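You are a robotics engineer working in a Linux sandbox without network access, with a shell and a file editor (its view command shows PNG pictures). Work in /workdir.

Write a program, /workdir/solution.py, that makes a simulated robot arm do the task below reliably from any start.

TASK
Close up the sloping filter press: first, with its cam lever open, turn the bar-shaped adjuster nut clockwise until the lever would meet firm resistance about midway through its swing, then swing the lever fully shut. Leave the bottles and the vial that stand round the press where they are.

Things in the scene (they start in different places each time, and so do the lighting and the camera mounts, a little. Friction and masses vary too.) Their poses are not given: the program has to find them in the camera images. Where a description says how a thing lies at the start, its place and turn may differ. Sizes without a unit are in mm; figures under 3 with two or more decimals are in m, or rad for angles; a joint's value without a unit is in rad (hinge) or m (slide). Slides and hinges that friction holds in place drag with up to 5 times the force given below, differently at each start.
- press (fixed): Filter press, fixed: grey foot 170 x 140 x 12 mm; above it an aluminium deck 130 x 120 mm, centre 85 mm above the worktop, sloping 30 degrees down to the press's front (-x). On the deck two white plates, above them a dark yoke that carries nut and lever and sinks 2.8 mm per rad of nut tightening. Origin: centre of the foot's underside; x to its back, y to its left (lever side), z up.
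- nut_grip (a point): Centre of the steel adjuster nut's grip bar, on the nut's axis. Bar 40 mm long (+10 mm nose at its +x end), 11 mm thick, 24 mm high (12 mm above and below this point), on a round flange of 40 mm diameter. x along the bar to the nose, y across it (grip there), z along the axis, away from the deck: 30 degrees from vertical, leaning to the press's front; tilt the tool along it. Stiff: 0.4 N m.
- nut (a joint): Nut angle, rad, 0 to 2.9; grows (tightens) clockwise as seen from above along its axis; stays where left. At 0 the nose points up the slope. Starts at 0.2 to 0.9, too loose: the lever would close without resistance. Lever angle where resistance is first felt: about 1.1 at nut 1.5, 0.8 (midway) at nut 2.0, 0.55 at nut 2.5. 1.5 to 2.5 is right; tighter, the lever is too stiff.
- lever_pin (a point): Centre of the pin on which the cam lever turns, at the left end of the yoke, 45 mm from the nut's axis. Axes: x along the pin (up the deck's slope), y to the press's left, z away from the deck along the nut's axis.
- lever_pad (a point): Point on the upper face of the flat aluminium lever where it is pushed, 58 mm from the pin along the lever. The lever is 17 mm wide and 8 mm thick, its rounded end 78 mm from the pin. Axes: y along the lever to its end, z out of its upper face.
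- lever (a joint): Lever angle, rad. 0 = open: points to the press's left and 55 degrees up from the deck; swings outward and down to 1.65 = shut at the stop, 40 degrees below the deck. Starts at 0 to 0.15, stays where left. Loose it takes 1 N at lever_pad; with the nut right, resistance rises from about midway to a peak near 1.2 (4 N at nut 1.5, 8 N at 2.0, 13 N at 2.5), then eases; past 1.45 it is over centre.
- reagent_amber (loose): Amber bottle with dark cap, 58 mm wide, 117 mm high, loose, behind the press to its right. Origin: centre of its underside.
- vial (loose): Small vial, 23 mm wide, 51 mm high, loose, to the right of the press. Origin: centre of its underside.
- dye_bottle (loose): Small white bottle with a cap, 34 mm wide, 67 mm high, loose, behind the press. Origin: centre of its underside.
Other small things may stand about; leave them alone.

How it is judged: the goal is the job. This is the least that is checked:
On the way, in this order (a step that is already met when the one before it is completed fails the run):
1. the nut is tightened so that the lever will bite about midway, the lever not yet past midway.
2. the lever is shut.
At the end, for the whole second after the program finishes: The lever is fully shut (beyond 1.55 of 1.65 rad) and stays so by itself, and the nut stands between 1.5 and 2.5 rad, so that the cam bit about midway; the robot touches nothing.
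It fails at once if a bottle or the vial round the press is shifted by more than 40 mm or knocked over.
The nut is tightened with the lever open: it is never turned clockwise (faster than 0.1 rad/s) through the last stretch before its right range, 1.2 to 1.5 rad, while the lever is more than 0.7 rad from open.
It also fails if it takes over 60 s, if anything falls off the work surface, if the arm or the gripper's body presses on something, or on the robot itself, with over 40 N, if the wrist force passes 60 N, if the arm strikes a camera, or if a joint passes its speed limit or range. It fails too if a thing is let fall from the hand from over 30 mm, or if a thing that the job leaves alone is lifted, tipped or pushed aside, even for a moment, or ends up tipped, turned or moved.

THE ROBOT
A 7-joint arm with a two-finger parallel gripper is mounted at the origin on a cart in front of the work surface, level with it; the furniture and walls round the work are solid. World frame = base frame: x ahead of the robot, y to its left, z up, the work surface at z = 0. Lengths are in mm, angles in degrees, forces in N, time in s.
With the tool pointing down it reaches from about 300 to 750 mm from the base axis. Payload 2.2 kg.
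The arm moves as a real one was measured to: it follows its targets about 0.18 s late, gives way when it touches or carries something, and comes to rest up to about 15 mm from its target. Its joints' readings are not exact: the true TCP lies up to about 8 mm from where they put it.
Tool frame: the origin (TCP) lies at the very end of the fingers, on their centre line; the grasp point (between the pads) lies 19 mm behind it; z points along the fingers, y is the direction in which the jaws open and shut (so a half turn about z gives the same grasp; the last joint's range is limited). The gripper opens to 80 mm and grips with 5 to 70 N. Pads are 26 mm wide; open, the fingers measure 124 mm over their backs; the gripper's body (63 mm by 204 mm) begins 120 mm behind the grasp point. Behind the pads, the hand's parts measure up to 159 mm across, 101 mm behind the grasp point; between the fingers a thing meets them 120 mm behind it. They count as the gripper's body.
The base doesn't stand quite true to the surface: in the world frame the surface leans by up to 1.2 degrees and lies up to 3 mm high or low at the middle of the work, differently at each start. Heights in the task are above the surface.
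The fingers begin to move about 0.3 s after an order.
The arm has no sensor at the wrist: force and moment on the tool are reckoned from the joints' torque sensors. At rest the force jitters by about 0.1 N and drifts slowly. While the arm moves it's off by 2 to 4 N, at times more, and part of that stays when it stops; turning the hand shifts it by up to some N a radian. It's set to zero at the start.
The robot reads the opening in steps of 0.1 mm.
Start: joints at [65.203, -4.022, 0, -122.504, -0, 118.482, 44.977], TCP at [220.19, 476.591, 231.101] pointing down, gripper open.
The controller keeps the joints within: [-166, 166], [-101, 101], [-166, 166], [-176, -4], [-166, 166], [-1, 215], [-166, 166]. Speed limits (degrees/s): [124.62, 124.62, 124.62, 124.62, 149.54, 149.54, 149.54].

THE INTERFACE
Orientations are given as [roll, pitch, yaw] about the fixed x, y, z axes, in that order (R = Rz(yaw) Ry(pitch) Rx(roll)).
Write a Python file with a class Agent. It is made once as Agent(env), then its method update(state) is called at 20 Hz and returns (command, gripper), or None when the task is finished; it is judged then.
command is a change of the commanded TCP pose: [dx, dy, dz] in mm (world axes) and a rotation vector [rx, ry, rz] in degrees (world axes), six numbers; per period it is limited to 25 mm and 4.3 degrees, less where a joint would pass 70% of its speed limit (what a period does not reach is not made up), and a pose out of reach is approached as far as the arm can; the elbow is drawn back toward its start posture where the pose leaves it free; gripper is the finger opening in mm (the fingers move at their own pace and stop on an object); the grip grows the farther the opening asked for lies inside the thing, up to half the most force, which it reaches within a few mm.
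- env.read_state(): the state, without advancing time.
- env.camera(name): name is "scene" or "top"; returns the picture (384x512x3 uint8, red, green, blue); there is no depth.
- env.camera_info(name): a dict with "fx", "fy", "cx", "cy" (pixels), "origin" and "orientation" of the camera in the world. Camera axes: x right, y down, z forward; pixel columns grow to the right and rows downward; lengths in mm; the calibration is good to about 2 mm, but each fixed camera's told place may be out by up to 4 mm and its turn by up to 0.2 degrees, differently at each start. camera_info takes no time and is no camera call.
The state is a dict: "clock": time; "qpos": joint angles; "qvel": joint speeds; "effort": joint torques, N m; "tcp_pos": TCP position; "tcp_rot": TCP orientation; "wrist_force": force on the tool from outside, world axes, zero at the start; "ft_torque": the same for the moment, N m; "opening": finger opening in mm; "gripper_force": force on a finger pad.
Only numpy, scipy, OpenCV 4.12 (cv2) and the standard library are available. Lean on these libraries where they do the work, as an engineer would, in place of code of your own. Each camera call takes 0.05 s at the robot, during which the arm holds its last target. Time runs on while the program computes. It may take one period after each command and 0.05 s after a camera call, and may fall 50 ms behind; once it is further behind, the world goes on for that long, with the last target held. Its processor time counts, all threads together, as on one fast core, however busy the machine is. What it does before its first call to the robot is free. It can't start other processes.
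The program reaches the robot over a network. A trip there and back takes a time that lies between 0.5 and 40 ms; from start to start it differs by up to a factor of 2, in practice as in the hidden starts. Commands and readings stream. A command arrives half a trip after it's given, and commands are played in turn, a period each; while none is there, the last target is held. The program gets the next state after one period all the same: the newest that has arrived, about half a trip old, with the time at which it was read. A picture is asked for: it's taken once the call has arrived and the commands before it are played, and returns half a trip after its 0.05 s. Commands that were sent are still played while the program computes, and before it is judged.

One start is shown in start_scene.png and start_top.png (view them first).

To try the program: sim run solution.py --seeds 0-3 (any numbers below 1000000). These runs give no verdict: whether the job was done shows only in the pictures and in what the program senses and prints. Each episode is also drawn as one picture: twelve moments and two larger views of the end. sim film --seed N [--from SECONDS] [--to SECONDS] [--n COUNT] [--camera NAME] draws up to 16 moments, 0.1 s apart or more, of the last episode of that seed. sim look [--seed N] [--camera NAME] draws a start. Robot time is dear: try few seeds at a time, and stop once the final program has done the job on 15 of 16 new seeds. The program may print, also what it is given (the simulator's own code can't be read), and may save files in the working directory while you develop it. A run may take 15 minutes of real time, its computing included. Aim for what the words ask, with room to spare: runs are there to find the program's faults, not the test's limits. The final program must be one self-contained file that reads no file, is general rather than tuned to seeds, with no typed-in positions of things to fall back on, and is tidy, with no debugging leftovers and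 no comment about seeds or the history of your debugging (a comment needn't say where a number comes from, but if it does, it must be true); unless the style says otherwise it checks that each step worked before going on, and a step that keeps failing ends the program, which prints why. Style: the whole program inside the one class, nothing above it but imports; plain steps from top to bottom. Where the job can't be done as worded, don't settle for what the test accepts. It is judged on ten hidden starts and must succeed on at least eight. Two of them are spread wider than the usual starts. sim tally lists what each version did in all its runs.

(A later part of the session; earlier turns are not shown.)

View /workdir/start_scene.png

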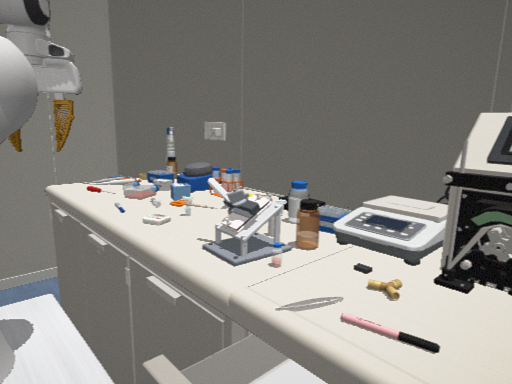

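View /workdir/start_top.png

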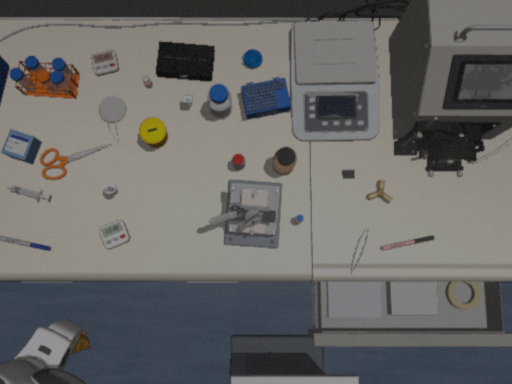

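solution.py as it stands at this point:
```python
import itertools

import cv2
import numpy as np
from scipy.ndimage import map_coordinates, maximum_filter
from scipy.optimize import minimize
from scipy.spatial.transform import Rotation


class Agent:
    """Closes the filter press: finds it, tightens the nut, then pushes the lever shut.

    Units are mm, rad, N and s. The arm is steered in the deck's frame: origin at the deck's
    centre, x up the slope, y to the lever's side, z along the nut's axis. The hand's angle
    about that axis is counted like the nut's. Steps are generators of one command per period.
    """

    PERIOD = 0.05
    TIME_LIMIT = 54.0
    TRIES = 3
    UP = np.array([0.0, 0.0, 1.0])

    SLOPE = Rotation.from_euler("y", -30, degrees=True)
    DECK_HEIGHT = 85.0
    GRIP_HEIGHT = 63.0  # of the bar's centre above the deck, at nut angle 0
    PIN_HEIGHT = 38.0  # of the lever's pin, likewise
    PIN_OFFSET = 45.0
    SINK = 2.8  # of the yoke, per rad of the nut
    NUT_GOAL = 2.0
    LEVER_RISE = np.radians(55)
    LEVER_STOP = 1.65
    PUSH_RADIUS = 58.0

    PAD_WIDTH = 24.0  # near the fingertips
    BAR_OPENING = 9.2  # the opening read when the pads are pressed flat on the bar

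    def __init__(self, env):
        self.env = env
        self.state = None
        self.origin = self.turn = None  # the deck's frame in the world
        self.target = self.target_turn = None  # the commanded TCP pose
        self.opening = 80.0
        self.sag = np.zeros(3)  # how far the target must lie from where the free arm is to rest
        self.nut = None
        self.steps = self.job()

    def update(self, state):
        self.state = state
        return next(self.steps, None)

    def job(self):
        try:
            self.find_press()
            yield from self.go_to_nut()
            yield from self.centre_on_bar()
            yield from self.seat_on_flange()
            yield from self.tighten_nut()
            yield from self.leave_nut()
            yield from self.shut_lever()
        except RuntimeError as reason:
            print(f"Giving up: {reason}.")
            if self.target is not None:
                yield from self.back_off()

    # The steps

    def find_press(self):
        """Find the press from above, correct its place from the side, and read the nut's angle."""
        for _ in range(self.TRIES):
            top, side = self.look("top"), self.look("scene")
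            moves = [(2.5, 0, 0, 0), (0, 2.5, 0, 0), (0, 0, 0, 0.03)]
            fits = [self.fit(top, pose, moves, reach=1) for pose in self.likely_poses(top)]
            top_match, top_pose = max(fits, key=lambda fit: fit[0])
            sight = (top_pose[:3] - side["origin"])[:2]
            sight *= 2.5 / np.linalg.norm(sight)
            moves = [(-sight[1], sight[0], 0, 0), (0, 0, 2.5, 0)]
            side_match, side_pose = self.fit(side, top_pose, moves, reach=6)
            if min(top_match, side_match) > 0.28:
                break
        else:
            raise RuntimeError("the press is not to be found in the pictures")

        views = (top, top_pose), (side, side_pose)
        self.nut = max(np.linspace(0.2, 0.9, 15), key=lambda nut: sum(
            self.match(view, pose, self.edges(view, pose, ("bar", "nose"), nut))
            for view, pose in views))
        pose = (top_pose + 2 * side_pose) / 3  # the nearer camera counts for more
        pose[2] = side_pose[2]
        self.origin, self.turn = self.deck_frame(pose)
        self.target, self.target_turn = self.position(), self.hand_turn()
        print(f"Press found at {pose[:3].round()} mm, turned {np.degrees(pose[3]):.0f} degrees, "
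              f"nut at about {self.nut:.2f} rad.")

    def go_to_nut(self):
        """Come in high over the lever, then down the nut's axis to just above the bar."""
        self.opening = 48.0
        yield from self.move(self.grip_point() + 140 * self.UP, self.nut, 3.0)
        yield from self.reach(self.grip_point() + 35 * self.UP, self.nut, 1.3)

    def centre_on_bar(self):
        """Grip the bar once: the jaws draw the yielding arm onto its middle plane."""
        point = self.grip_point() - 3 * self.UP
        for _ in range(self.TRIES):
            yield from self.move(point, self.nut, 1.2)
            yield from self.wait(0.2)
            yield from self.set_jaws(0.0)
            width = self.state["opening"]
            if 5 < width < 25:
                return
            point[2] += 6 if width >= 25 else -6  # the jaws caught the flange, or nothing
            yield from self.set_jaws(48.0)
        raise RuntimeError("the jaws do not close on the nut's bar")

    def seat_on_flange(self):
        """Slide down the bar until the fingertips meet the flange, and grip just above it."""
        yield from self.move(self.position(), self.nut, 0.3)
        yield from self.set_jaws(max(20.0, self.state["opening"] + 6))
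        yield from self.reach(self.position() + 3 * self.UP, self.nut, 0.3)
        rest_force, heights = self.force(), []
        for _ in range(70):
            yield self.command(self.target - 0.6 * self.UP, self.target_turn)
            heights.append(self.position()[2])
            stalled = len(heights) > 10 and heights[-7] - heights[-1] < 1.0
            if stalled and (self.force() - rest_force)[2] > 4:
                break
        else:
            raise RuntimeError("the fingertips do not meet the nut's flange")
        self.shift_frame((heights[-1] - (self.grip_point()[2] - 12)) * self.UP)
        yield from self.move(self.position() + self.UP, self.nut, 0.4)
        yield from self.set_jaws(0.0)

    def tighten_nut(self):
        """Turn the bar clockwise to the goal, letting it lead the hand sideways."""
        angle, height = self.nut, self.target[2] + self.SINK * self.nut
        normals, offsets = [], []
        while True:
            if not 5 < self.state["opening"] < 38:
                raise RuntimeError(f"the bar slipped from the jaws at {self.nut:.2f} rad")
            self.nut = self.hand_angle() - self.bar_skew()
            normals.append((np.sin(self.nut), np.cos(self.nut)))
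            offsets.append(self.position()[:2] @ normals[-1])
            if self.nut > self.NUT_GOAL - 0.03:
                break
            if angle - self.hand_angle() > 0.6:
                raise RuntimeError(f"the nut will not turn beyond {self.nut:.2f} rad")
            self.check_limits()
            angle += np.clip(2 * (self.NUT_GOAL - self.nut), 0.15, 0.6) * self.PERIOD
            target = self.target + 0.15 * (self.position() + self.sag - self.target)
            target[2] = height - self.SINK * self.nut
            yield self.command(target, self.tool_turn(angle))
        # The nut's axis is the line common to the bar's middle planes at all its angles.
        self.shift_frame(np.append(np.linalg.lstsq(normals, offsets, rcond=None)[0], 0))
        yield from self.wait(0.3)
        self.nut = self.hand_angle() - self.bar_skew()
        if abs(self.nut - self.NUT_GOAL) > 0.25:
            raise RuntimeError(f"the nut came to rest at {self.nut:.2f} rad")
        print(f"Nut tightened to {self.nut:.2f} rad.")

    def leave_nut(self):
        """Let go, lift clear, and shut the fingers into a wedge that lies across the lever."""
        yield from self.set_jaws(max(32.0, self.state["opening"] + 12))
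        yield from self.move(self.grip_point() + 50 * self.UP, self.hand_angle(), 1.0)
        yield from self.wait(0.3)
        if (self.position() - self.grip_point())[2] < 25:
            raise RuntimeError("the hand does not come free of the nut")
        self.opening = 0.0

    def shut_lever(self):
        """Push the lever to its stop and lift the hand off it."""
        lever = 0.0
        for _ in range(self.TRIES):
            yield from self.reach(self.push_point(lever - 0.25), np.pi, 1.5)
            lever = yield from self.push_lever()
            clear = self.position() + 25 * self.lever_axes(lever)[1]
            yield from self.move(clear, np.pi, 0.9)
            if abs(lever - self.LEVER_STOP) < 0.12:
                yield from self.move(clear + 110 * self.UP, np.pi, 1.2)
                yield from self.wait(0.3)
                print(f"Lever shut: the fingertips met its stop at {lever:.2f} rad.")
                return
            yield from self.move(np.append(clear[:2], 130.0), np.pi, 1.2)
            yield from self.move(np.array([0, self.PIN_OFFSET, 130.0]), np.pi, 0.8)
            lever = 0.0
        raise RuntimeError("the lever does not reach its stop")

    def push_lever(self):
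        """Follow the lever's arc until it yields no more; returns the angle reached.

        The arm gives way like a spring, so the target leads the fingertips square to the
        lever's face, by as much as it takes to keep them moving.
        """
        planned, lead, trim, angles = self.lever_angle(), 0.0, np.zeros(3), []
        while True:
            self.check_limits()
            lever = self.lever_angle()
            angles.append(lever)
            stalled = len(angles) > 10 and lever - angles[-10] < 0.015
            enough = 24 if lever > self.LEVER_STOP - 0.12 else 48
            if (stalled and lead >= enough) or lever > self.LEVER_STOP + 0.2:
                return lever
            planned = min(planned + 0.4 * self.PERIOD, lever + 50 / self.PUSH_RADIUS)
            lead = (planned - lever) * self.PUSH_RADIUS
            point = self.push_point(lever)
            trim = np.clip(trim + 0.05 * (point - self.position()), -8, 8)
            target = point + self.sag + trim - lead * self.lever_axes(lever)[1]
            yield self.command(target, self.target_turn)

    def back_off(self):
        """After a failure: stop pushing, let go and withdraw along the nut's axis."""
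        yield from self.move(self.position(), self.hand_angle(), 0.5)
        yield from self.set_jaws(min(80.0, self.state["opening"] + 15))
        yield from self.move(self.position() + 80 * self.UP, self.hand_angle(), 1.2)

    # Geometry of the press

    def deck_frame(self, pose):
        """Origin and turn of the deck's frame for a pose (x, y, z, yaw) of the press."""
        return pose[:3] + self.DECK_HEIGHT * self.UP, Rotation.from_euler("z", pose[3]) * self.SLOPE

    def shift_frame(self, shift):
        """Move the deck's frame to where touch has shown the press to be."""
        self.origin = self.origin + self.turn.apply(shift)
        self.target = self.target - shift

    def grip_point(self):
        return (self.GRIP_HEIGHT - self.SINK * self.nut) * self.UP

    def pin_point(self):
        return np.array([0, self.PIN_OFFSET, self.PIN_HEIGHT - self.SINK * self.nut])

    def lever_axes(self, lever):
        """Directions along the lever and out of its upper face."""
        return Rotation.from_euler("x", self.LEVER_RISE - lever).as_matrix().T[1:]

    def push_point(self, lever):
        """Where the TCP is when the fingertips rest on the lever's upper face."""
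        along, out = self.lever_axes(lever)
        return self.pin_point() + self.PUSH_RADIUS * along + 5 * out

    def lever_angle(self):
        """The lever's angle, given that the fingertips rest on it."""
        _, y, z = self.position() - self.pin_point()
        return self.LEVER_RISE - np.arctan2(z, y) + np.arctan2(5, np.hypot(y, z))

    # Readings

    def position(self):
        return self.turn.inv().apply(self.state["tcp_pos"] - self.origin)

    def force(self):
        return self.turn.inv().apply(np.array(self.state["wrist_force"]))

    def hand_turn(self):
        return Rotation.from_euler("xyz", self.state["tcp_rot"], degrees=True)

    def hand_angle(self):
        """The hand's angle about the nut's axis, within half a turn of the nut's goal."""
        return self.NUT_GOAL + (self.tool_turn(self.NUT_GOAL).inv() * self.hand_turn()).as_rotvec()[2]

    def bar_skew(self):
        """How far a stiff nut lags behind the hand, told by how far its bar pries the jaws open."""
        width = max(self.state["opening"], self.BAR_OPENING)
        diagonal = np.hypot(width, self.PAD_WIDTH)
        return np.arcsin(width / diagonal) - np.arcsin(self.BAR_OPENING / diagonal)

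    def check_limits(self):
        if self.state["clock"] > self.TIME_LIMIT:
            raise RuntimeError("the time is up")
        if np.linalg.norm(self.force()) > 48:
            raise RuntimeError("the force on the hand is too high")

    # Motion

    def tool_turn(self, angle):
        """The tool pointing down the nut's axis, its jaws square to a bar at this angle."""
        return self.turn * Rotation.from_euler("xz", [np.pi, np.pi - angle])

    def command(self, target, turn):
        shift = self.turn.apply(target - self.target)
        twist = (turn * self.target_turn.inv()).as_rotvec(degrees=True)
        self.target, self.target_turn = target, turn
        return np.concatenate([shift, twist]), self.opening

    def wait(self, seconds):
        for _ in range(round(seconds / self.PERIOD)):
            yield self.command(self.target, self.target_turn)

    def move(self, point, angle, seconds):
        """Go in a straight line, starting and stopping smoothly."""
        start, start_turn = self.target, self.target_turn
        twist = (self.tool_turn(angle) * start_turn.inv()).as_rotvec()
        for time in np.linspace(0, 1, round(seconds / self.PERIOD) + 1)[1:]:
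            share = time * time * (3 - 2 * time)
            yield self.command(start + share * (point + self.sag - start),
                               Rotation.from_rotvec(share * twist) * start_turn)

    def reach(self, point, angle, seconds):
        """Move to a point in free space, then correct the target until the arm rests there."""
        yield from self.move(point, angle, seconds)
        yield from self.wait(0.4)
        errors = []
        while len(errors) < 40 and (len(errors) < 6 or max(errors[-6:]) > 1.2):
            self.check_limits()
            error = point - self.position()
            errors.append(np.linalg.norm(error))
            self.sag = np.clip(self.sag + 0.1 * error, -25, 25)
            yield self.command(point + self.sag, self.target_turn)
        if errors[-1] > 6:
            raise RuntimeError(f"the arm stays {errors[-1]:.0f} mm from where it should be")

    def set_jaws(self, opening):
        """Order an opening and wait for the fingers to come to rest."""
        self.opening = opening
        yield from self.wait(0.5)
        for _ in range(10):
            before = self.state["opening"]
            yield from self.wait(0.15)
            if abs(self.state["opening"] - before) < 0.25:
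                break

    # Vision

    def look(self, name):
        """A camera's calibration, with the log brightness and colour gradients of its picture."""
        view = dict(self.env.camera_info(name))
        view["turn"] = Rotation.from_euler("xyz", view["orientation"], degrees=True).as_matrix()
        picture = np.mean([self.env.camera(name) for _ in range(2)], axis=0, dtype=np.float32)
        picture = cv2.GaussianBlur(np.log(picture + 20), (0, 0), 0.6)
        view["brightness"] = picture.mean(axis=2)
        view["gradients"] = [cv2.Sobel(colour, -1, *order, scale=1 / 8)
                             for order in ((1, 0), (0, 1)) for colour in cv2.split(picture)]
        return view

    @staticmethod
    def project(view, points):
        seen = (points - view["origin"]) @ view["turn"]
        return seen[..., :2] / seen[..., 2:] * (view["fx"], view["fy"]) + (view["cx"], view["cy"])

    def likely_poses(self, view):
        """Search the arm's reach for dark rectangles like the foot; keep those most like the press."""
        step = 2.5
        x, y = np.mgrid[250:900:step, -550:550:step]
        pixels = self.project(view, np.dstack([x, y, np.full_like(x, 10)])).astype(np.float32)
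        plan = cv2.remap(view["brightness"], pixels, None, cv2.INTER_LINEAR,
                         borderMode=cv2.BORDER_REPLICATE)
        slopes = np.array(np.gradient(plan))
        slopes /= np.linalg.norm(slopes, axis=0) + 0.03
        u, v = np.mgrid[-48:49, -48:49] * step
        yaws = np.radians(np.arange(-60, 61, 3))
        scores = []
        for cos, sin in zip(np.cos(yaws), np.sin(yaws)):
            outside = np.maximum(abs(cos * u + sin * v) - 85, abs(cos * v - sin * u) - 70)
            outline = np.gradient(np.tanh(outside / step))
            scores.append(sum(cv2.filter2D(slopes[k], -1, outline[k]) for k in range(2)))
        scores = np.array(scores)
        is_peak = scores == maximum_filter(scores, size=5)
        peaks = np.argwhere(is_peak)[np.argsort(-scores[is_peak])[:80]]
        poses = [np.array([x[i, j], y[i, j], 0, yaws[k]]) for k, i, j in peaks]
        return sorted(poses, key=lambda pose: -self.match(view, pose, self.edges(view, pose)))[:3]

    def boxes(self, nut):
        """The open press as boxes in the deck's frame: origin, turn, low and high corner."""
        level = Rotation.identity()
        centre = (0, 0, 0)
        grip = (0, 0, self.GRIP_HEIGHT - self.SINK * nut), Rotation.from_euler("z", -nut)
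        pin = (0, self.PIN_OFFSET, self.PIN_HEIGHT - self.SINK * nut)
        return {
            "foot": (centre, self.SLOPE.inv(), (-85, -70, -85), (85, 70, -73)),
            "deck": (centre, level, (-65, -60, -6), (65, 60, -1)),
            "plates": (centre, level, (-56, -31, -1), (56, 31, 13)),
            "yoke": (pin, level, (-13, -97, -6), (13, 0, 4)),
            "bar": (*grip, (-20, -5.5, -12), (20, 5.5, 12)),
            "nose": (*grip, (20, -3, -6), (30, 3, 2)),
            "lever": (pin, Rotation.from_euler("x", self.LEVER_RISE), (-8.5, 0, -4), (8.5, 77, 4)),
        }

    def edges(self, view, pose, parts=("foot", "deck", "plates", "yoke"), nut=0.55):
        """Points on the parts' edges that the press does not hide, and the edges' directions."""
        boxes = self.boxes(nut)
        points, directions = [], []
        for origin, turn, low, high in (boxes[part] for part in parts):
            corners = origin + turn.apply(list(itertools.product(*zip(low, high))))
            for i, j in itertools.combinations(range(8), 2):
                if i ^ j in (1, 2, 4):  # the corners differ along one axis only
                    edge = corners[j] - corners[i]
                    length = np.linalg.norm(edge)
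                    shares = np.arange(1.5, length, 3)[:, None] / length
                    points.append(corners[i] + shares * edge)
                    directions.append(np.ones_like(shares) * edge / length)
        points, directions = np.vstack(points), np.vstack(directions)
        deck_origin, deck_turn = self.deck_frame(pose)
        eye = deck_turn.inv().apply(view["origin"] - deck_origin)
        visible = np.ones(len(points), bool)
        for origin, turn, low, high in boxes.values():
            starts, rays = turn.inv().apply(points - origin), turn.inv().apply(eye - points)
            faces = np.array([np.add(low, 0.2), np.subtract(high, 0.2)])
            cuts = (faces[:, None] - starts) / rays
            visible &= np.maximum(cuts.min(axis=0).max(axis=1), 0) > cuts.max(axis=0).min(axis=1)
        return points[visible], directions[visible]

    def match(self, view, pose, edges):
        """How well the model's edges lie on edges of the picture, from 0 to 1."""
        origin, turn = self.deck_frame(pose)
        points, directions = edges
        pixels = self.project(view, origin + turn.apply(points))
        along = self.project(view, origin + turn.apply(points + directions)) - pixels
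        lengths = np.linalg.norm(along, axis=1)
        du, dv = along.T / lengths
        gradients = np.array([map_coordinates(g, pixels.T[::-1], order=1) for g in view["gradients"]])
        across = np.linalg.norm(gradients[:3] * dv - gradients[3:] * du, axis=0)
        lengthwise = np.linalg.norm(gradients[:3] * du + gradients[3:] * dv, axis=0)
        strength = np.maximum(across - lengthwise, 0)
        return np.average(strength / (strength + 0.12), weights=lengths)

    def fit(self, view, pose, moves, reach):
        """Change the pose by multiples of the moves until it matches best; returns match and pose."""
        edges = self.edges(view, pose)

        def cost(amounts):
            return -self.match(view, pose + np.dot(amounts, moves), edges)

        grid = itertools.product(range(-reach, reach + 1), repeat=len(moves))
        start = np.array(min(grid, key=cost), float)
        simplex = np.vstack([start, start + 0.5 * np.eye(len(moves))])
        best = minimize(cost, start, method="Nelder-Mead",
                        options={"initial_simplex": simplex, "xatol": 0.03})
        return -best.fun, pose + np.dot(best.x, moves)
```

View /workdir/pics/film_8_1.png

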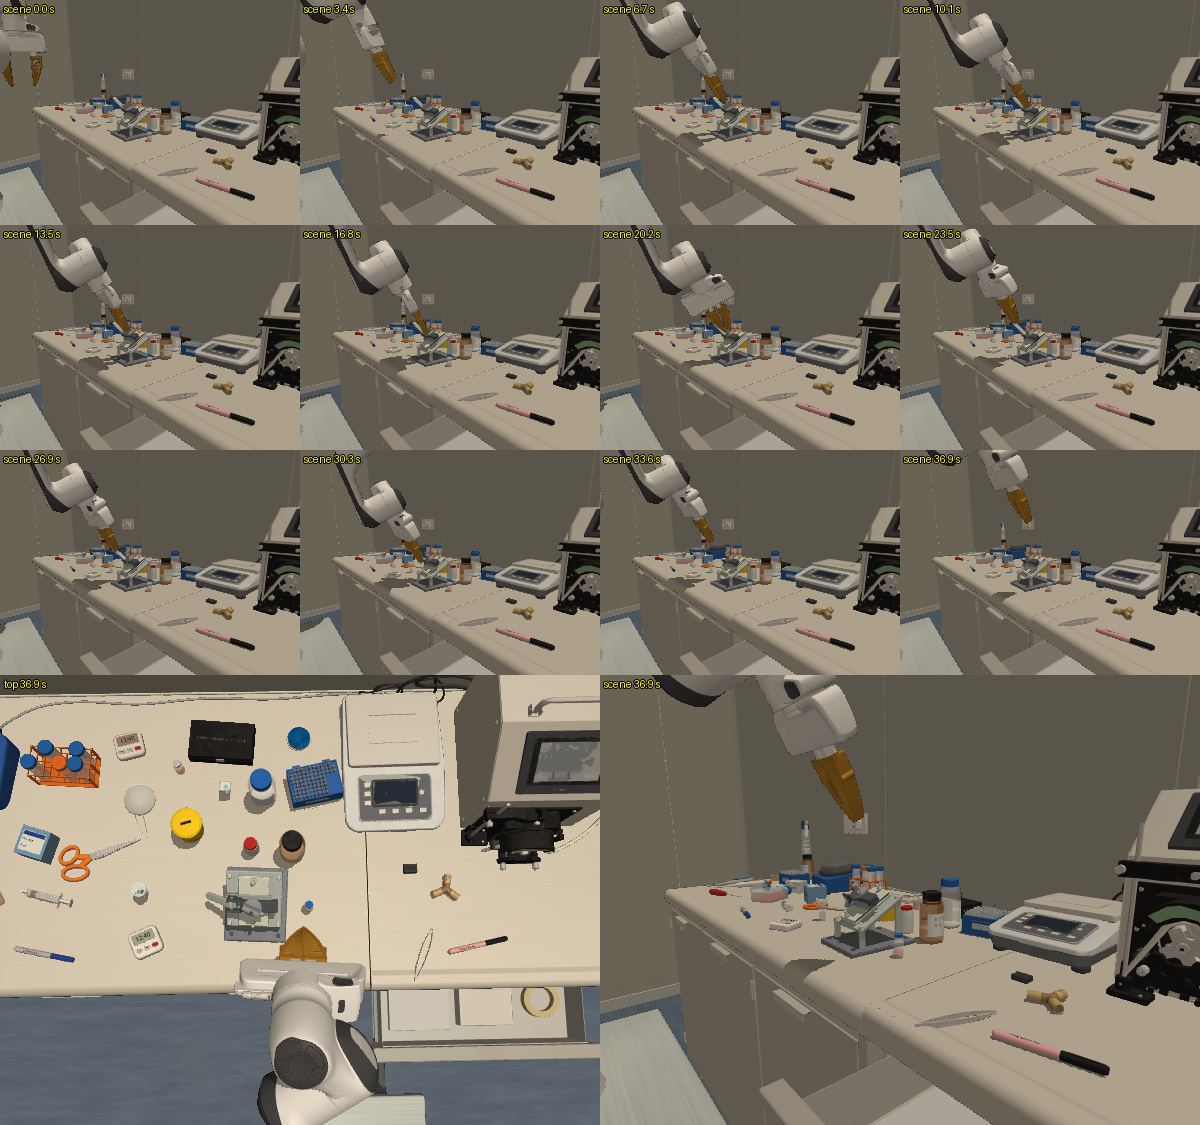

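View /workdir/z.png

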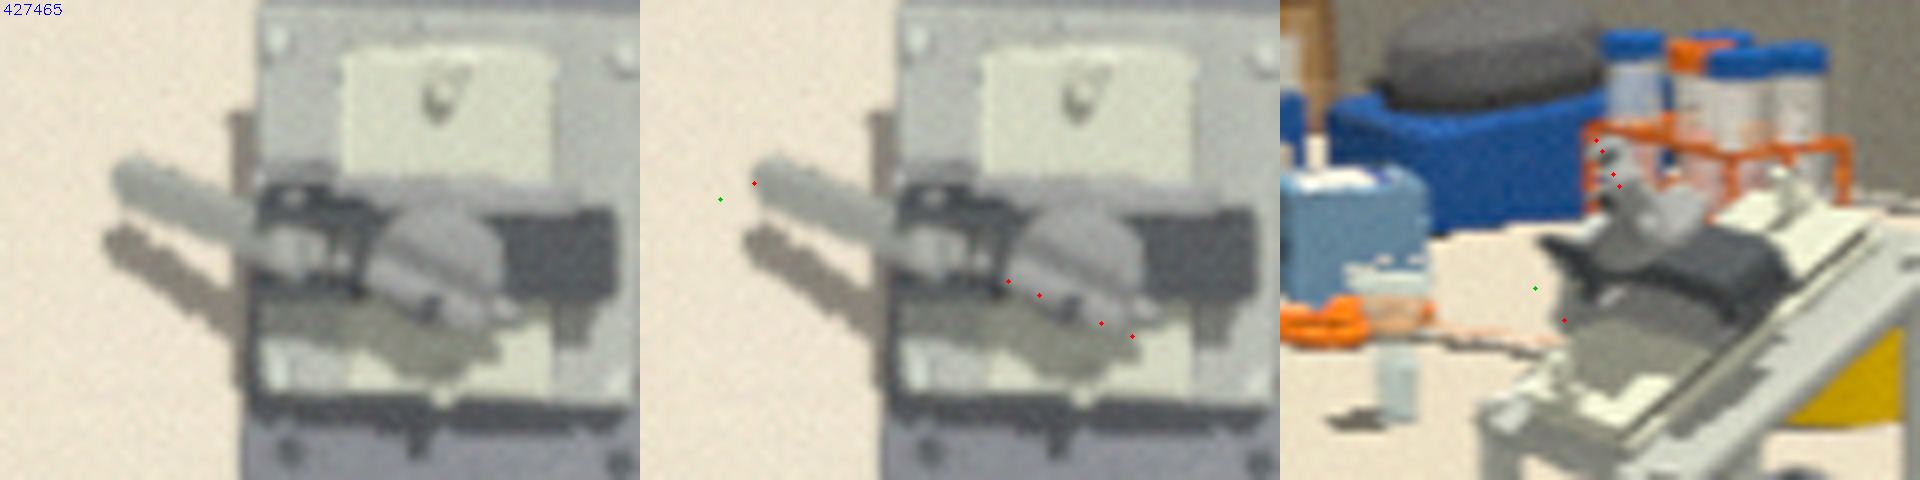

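```bash
cd /workdir; python3 - <<'E'
s=open('solution.py').read()
a=s.index("    def job(self):");b=s.index("    # Geometry of the press")
s=s[:a]+'''    def job(self):
        """Do the steps in order; one that fails is tried again, a few times at most."""
        for step in (self.find_press, self.set_nut, self.shut_lever):
            for tries_left in reversed(range(self.TRIES)):
                try:
                    yield from step()
                    break
                except RuntimeError as reason:
                    yield from self.back_off()
                    if not tries_left or self.state["clock"] > self.TIME_LIMIT - 10:
                        print(f"Giving up: {reason}.")
                        return
                    print(f"Trying again: {reason}.")

    # Step 1: find the press

    def find_press(self):
        """Find the press from above, correct its place from the side, and read the nut's angle."""
        yield np.zeros(6), self.opening
        top, side = self.look("top"), self.look("scene")
        moves = [(2.5, 0, 0, 0), (0, 2.5, 0, 0), (0, 0, 0, 0.03)]
        fits = [self.fit(top, pose, moves, span=1) for pose in self.likely_poses(top)]
        top_match, top_pose = max(fits, key=lambda fit: fit[0])
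        sight = (top_pose[:3] - side["origin"])[:2]
        sight *= 2.5 / np.linalg.norm(sight)
        moves = [(-sight[1], sight[0], 0, 0), (0, 0, 2.5, 0)]
        side_match, side_pose = self.fit(side, top_pose, moves, span=6)
        if (top_match + side_match) / 2 < 0.28:
            raise RuntimeError("the press is not to be found in the pictures")

        views = (top, top_pose), (side, side_pose)
        self.nut = max(np.linspace(0.2, 0.9, 15), key=lambda nut: sum(
            self.match(view, pose, self.edges(view, pose, ("bar", "nose"), nut))
            for view, pose in views))
        place = (top_pose[:2] + 2 * side_pose[:2]) / 3  # the nearer camera counts for more
        pose = np.concatenate([place, side_pose[2:]])
        self.origin, self.turn = self.deck_frame(pose)
        self.target, self.target_turn = self.position(), self.hand_turn()
        print(f"Press found at {pose[:3].round()} mm, turned {np.degrees(pose[3]):.0f} degrees, "
              f"nut at about {self.nut:.2f} rad.")

    # Step 2: set the nut

    def set_nut(self):
        yield from self.go_to_nut()
        yield from self.centre_on_bar()
        yield from self.seat_on_flange()
        yield from self.tighten_nut()
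        yield from self.leave_nut()

    def go_to_nut(self):
        """Come in high over the lever, then down the nut's axis to just above the bar."""
        self.opening = 48.0
        yield from self.move(self.grip_point() + 140 * self.UP, self.nut, 3.0)
        yield from self.reach(self.grip_point() + 35 * self.UP, self.nut, 1.3)

    def centre_on_bar(self):
        """Grip the bar once: the jaws draw the yielding arm onto its middle plane."""
        point = self.grip_point() - 3 * self.UP
        for _ in range(self.TRIES):
            self.check_limits()
            yield from self.move(point, self.nut, 1.2)
            yield from self.wait(0.2)
            yield from self.set_jaws(0.0)
            width = self.state["opening"]
            if 5 < width < 30:
                return
            point[2] += 6 if width >= 30 else -6  # the jaws caught the flange, or nothing
            yield from self.set_jaws(48.0)
        raise RuntimeError("the jaws do not close on the nut's bar")

    def seat_on_flange(self):
        """Slide down the bar until the fingertips meet the flange, and grip just above it."""
        point = self.position()
        yield from self.move(point, self.nut, 0.3)
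        yield from self.set_jaws(max(22.0, self.state["opening"] + 6))
        rest_force, heights = self.force(), []
        for _ in range(70):
            self.check_limits()
            point[2] -= 0.6
            self.sag[:2] += 0.05 * (point - self.position())[:2]
            yield self.command(point + self.sag, self.target_turn)
            heights.append(self.position()[2])
            stalled = len(heights) > 10 and heights[-7] - heights[-1] < 1.0
            if stalled and (self.force() - rest_force)[2] > 4:
                break
        else:
            raise RuntimeError("the fingertips do not meet the nut's flange")
        flange = self.grip_point()[2] - 12
        self.shift_frame((heights[-1] - flange) * self.UP)
        point[2] = flange + 1
        yield from self.move(point, self.nut, 0.4)
        yield from self.set_jaws(0.0)

    def tighten_nut(self):
        """Turn the bar clockwise to the goal, letting it lead the hand sideways."""
        angle, height = self.nut, self.target[2] + self.SINK * self.nut
        normals, offsets = [], []
        while True:
            self.nut = self.held_bar_angle()
            normals.append((np.sin(self.nut), np.cos(self.nut)))
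            offsets.append(self.position()[:2] @ normals[-1])
            if self.nut > self.NUT_GOAL - 0.03:
                break
            if angle - self.hand_angle() > 0.6:
                raise RuntimeError(f"the nut will not turn beyond {self.nut:.2f} rad")
            self.check_limits()
            angle += np.clip(2 * (self.NUT_GOAL - self.nut), 0.15, 0.6) * self.PERIOD
            target = self.target + 0.15 * (self.position() + self.sag - self.target)
            target[2] = height - self.SINK * self.nut
            yield self.command(target, self.tool_turn(angle))
        # The nut's axis is the line common to the bar's middle planes at all its angles.
        self.shift_frame(np.append(np.linalg.lstsq(normals, offsets, rcond=0.15)[0], 0))
        yield from self.wait(0.3)
        self.nut = self.held_bar_angle()
        if abs(self.nut - self.NUT_GOAL) > 0.25:
            raise RuntimeError(f"the nut came to rest at {self.nut:.2f} rad")
        print(f"Nut tightened to {self.nut:.2f} rad.")

    def leave_nut(self):
        """Let go and lift clear of the bar."""
        yield from self.set_jaws(max(32.0, self.state["opening"] + 12))
        yield from self.move(self.grip_point() + 50 * self.UP, self.hand_angle(), 1.0)
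        yield from self.wait(0.3)
        if (self.position() - self.grip_point())[2] < 25:
            raise RuntimeError("the hand does not come free of the nut")

    # Step 3: shut the lever

    def shut_lever(self):
        """Close the fingers to a wedge lying across the lever, push it to its stop, lift off."""
        self.opening = 0.0
        yield from self.reach(self.push_point(-0.28), np.pi, 1.5)
        lever = yield from self.push_lever()
        if not self.LEVER_STOP - 0.08 < lever < self.LEVER_STOP + 0.15:
            raise RuntimeError(f"the push ended at {lever:.2f} rad, not at the lever's stop")
        clear = self.position() + 25 * self.lever_axes(lever)[1]
        yield from self.move(clear, np.pi, 0.9)
        yield from self.move(clear + 110 * self.UP, np.pi, 1.2)
        yield from self.wait(0.3)
        print(f"Lever shut: the fingertips met its stop at {lever:.2f} rad.")

    def push_lever(self):
        """Follow the lever's arc until it yields no more; returns the angle reached.

        The arm gives way like a spring, so the target leads the fingertips square to the
        lever's face, by as much as it takes to keep them moving.
        """
        planned, lead, trim, angles = self.lever_angle(), 0.0, np.zeros(3), []
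        while True:
            self.check_limits()
            lever = self.lever_angle()
            angles.append(lever)
            stalled = len(angles) > 10 and lever - angles[-10] < 0.015
            enough = 28 if lever > self.LEVER_STOP - 0.08 else 48
            if (stalled and lead >= enough) or lever > self.LEVER_STOP + 0.2:
                return lever
            planned = min(planned + 0.4 * self.PERIOD, lever + 50 / self.PUSH_RADIUS)
            lead = (planned - lever) * self.PUSH_RADIUS
            point = self.push_point(lever)
            trim = np.clip(trim + 0.05 * (point - self.position()), -8, 8)
            target = point + self.sag + trim - lead * self.lever_axes(lever)[1]
            yield self.command(target, self.target_turn)

    # After a failed step

    def back_off(self):
        """Stop pushing, let go and rise along the nut's axis to above the open lever."""
        if self.target is None:
            return
        angle = self.hand_angle()
        yield from self.move(self.position(), angle, 0.7)
        yield from self.set_jaws(min(80.0, self.state["opening"] + 15))
        x, y, z = self.position()
        yield from self.move(np.array([x, y, max(z, 130.0)]), angle, 1.2)

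'''+s[b:]
s=s.replace("TIME_LIMIT = 54.0","TIME_LIMIT = 55.0")
s=s.replace("    PAD_WIDTH = 24.0","    TIP_HEIGHT = 3.0  # of the TCP over the lever's middle plane when it presses on the lever\n    PAD_WIDTH = 24.0")
s=s.replace("along + 5 * out","along + self.TIP_HEIGHT * out").replace("np.arctan2(5, ","np.arctan2(self.TIP_HEIGHT, ")
a=s.index("    def bar_skew");b=s.index("    def check_limits")
s=s[:a]+'''    def held_bar_angle(self):
        """The hand's angle, less the lag of a stiff nut, whose bar pries the jaws apart."""
        if not 5 < self.state["opening"] < 38:
            raise RuntimeError(f"the bar slipped from the jaws at {self.nut:.2f} rad")
        width = max(self.state["opening"], self.BAR_OPENING)
        diagonal = np.hypot(width, self.PAD_WIDTH)
        lag = np.arcsin(width / diagonal) - np.arcsin(self.BAR_OPENING / diagonal)
        return self.hand_angle() - lag

'''+s[b:]
open('solution.py','w').write(s)
E
sed -i "s/if n!='job'/if n not in('job','set_nut')/" tail.py
cat solution.py tail.py > dev.py && sim run dev.py --seeds 2-7
```

```text
seed 2: stopped at 0.48 s: the program stopped with an error, or used up its computing time (0.48 s)
  peaks (forces smoothed over 0.04 s; joint_speed as a share of its limit): {'wrist_N': 0.07, 'joint_speed': 0.0}
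  printed:
    Traceback (most recent call last):
      File "/workdir/dev.py", line 465, in update
        r=super().update(st)
      File "/workdir/dev.py", line 50, in update
        return next(self.steps, None)
      File "/workdir/dev.py", line 459, in job
        yield from super().job()
      File "/workdir/dev.py", line 57, in job
        yield from step()
      File "/workdir/dev.py", line 73, in find_press
        fits = [self.fit(top, pose, moves, span=1) for pose in self.likely_poses(top)]
                ~~~~~~~~^^^^^^^^^^^^^^^^^^^^^^^^^^
      File "/workdir/dev.py", line 453, in fit
        r=super().fit(*a,**k); print('fit %.2f'%r[0],end=' '); return r
    TypeError: Agent.fit() got an unexpected keyword argument 'span'
seed 3: stopped at 0.47 s: the program stopped with an error, or used up its computing time (0.47 s)
  peaks (forces smoothed over 0.04 s; joint_speed as a share of its limit): {'wrist_N': 0.09, 'joint_speed': 0.0}
  printed:
    Traceback (most recent call last):
      File "/workdir/dev.py", line 465, in update
        r=super().update(st)
      File "/workdir/dev.py", line 50, in update
        return next(self.steps, None)
      File "/workdir/dev.py", line 459, in job
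        yield from super().job()
      File "/workdir/dev.py", line 57, in job
        yield from step()
      File "/workdir/dev.py", line 73, in find_press
        fits = [self.fit(top, pose, moves, span=1) for pose in self.likely_poses(top)]
                ~~~~~~~~^^^^^^^^^^^^^^^^^^^^^^^^^^
      File "/workdir/dev.py", line 453, in fit
        r=super().fit(*a,**k); print('fit %.2f'%r[0],end=' '); return r
    TypeError: Agent.fit() got an unexpected keyword argument 'span'
seed 4: stopped at 0.52 s: the program stopped with an error, or used up its computing time (0.52 s)
  peaks (forces smoothed over 0.04 s; joint_speed as a share of its limit): {'wrist_N': 0.08, 'joint_speed': 0.0}
  printed:
    Traceback (most recent call last):
      File "/workdir/dev.py", line 465, in update
        r=super().update(st)
      File "/workdir/dev.py", line 50, in update
        return next(self.steps, None)
      File "/workdir/dev.py", line 459, in job
        yield from super().job()
      File "/workdir/dev.py", line 57, in job
        yield from step()
      File "/workdir/dev.py", line 73, in find_press
        fits = [self.fit(top, pose, moves, span=1) for pose in self.likely_poses(top)]
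                ~~~~~~~~^^^^^^^^^^^^^^^^^^^^^^^^^^
      File "/workdir/dev.py", line 453, in fit
        r=super().fit(*a,**k); print('fit %.2f'%r[0],end=' '); return r
    TypeError: Agent.fit() got an unexpected keyword argument 'span'
seed 5: stopped at 0.46 s: the program stopped with an error, or used up its computing time (0.46 s)
  peaks (forces smoothed over 0.04 s; joint_speed as a share of its limit): {'wrist_N': 0.08, 'joint_speed': 0.0}
  printed:
    Traceback (most recent call last):
      File "/workdir/dev.py", line 465, in update
        r=super().update(st)
      File "/workdir/dev.py", line 50, in update
        return next(self.steps, None)
      File "/workdir/dev.py", line 459, in job
        yield from super().job()
      File "/workdir/dev.py", line 57, in job
        yield from step()
      File "/workdir/dev.py", line 73, in find_press
        fits = [self.fit(top, pose, moves, span=1) for pose in self.likely_poses(top)]
                ~~~~~~~~^^^^^^^^^^^^^^^^^^^^^^^^^^
      File "/workdir/dev.py", line 453, in fit
        r=super().fit(*a,**k); print('fit %.2f'%r[0],end=' '); return r
    TypeError: Agent.fit() got an unexpected keyword argument 'span'
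seed 6: stopped at 0.44 s: the program stopped with an error, or used up its computing time (0.44 s)
  peaks (forces smoothed over 0.04 s; joint_speed as a share of its limit): {'wrist_N': 0.07, 'joint_speed': 0.0}
  printed:
    Traceback (most recent call last):
      File "/workdir/dev.py", line 465, in update
        r=super().update(st)
      File "/workdir/dev.py", line 50, in update
        return next(self.steps, None)
      File "/workdir/dev.py", line 459, in job
        yield from super().job()
      File "/workdir/dev.py", line 57, in job
        yield from step()
      File "/workdir/dev.py", line 73, in find_press
        fits = [self.fit(top, pose, moves, span=1) for pose in self.likely_poses(top)]
                ~~~~~~~~^^^^^^^^^^^^^^^^^^^^^^^^^^
      File "/workdir/dev.py", line 453, in fit
        r=super().fit(*a,**k); print('fit %.2f'%r[0],end=' '); return r
    TypeError: Agent.fit() got an unexpected keyword argument 'span'
seed 7: stopped at 0.47 s: the program stopped with an error, or used up its computing time (0.47 s)
  peaks (forces smoothed over 0.04 s; joint_speed as a share of its limit): {'wrist_N': 0.08, 'joint_speed': 0.0}
  printed:
    Traceback (most recent call last):
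      File "/workdir/dev.py", line 465, in update
        r=super().update(st)
      File "/workdir/dev.py", line 50, in update
        return next(self.steps, None)
      File "/workdir/dev.py", line 459, in job
        yield from super().job()
      File "/workdir/dev.py", line 57, in job
        yield from step()
      File "/workdir/dev.py", line 73, in find_press
        fits = [self.fit(top, pose, moves, span=1) for pose in self.likely_poses(top)]
                ~~~~~~~~^^^^^^^^^^^^^^^^^^^^^^^^^^
      File "/workdir/dev.py", line 453, in fit
        r=super().fit(*a,**k); print('fit %.2f'%r[0],end=' '); return r
    TypeError: Agent.fit() got an unexpected keyword argument 'span'
seed 4 drawn, picture: /workdir/pics/film_14_4.png
6 run
```

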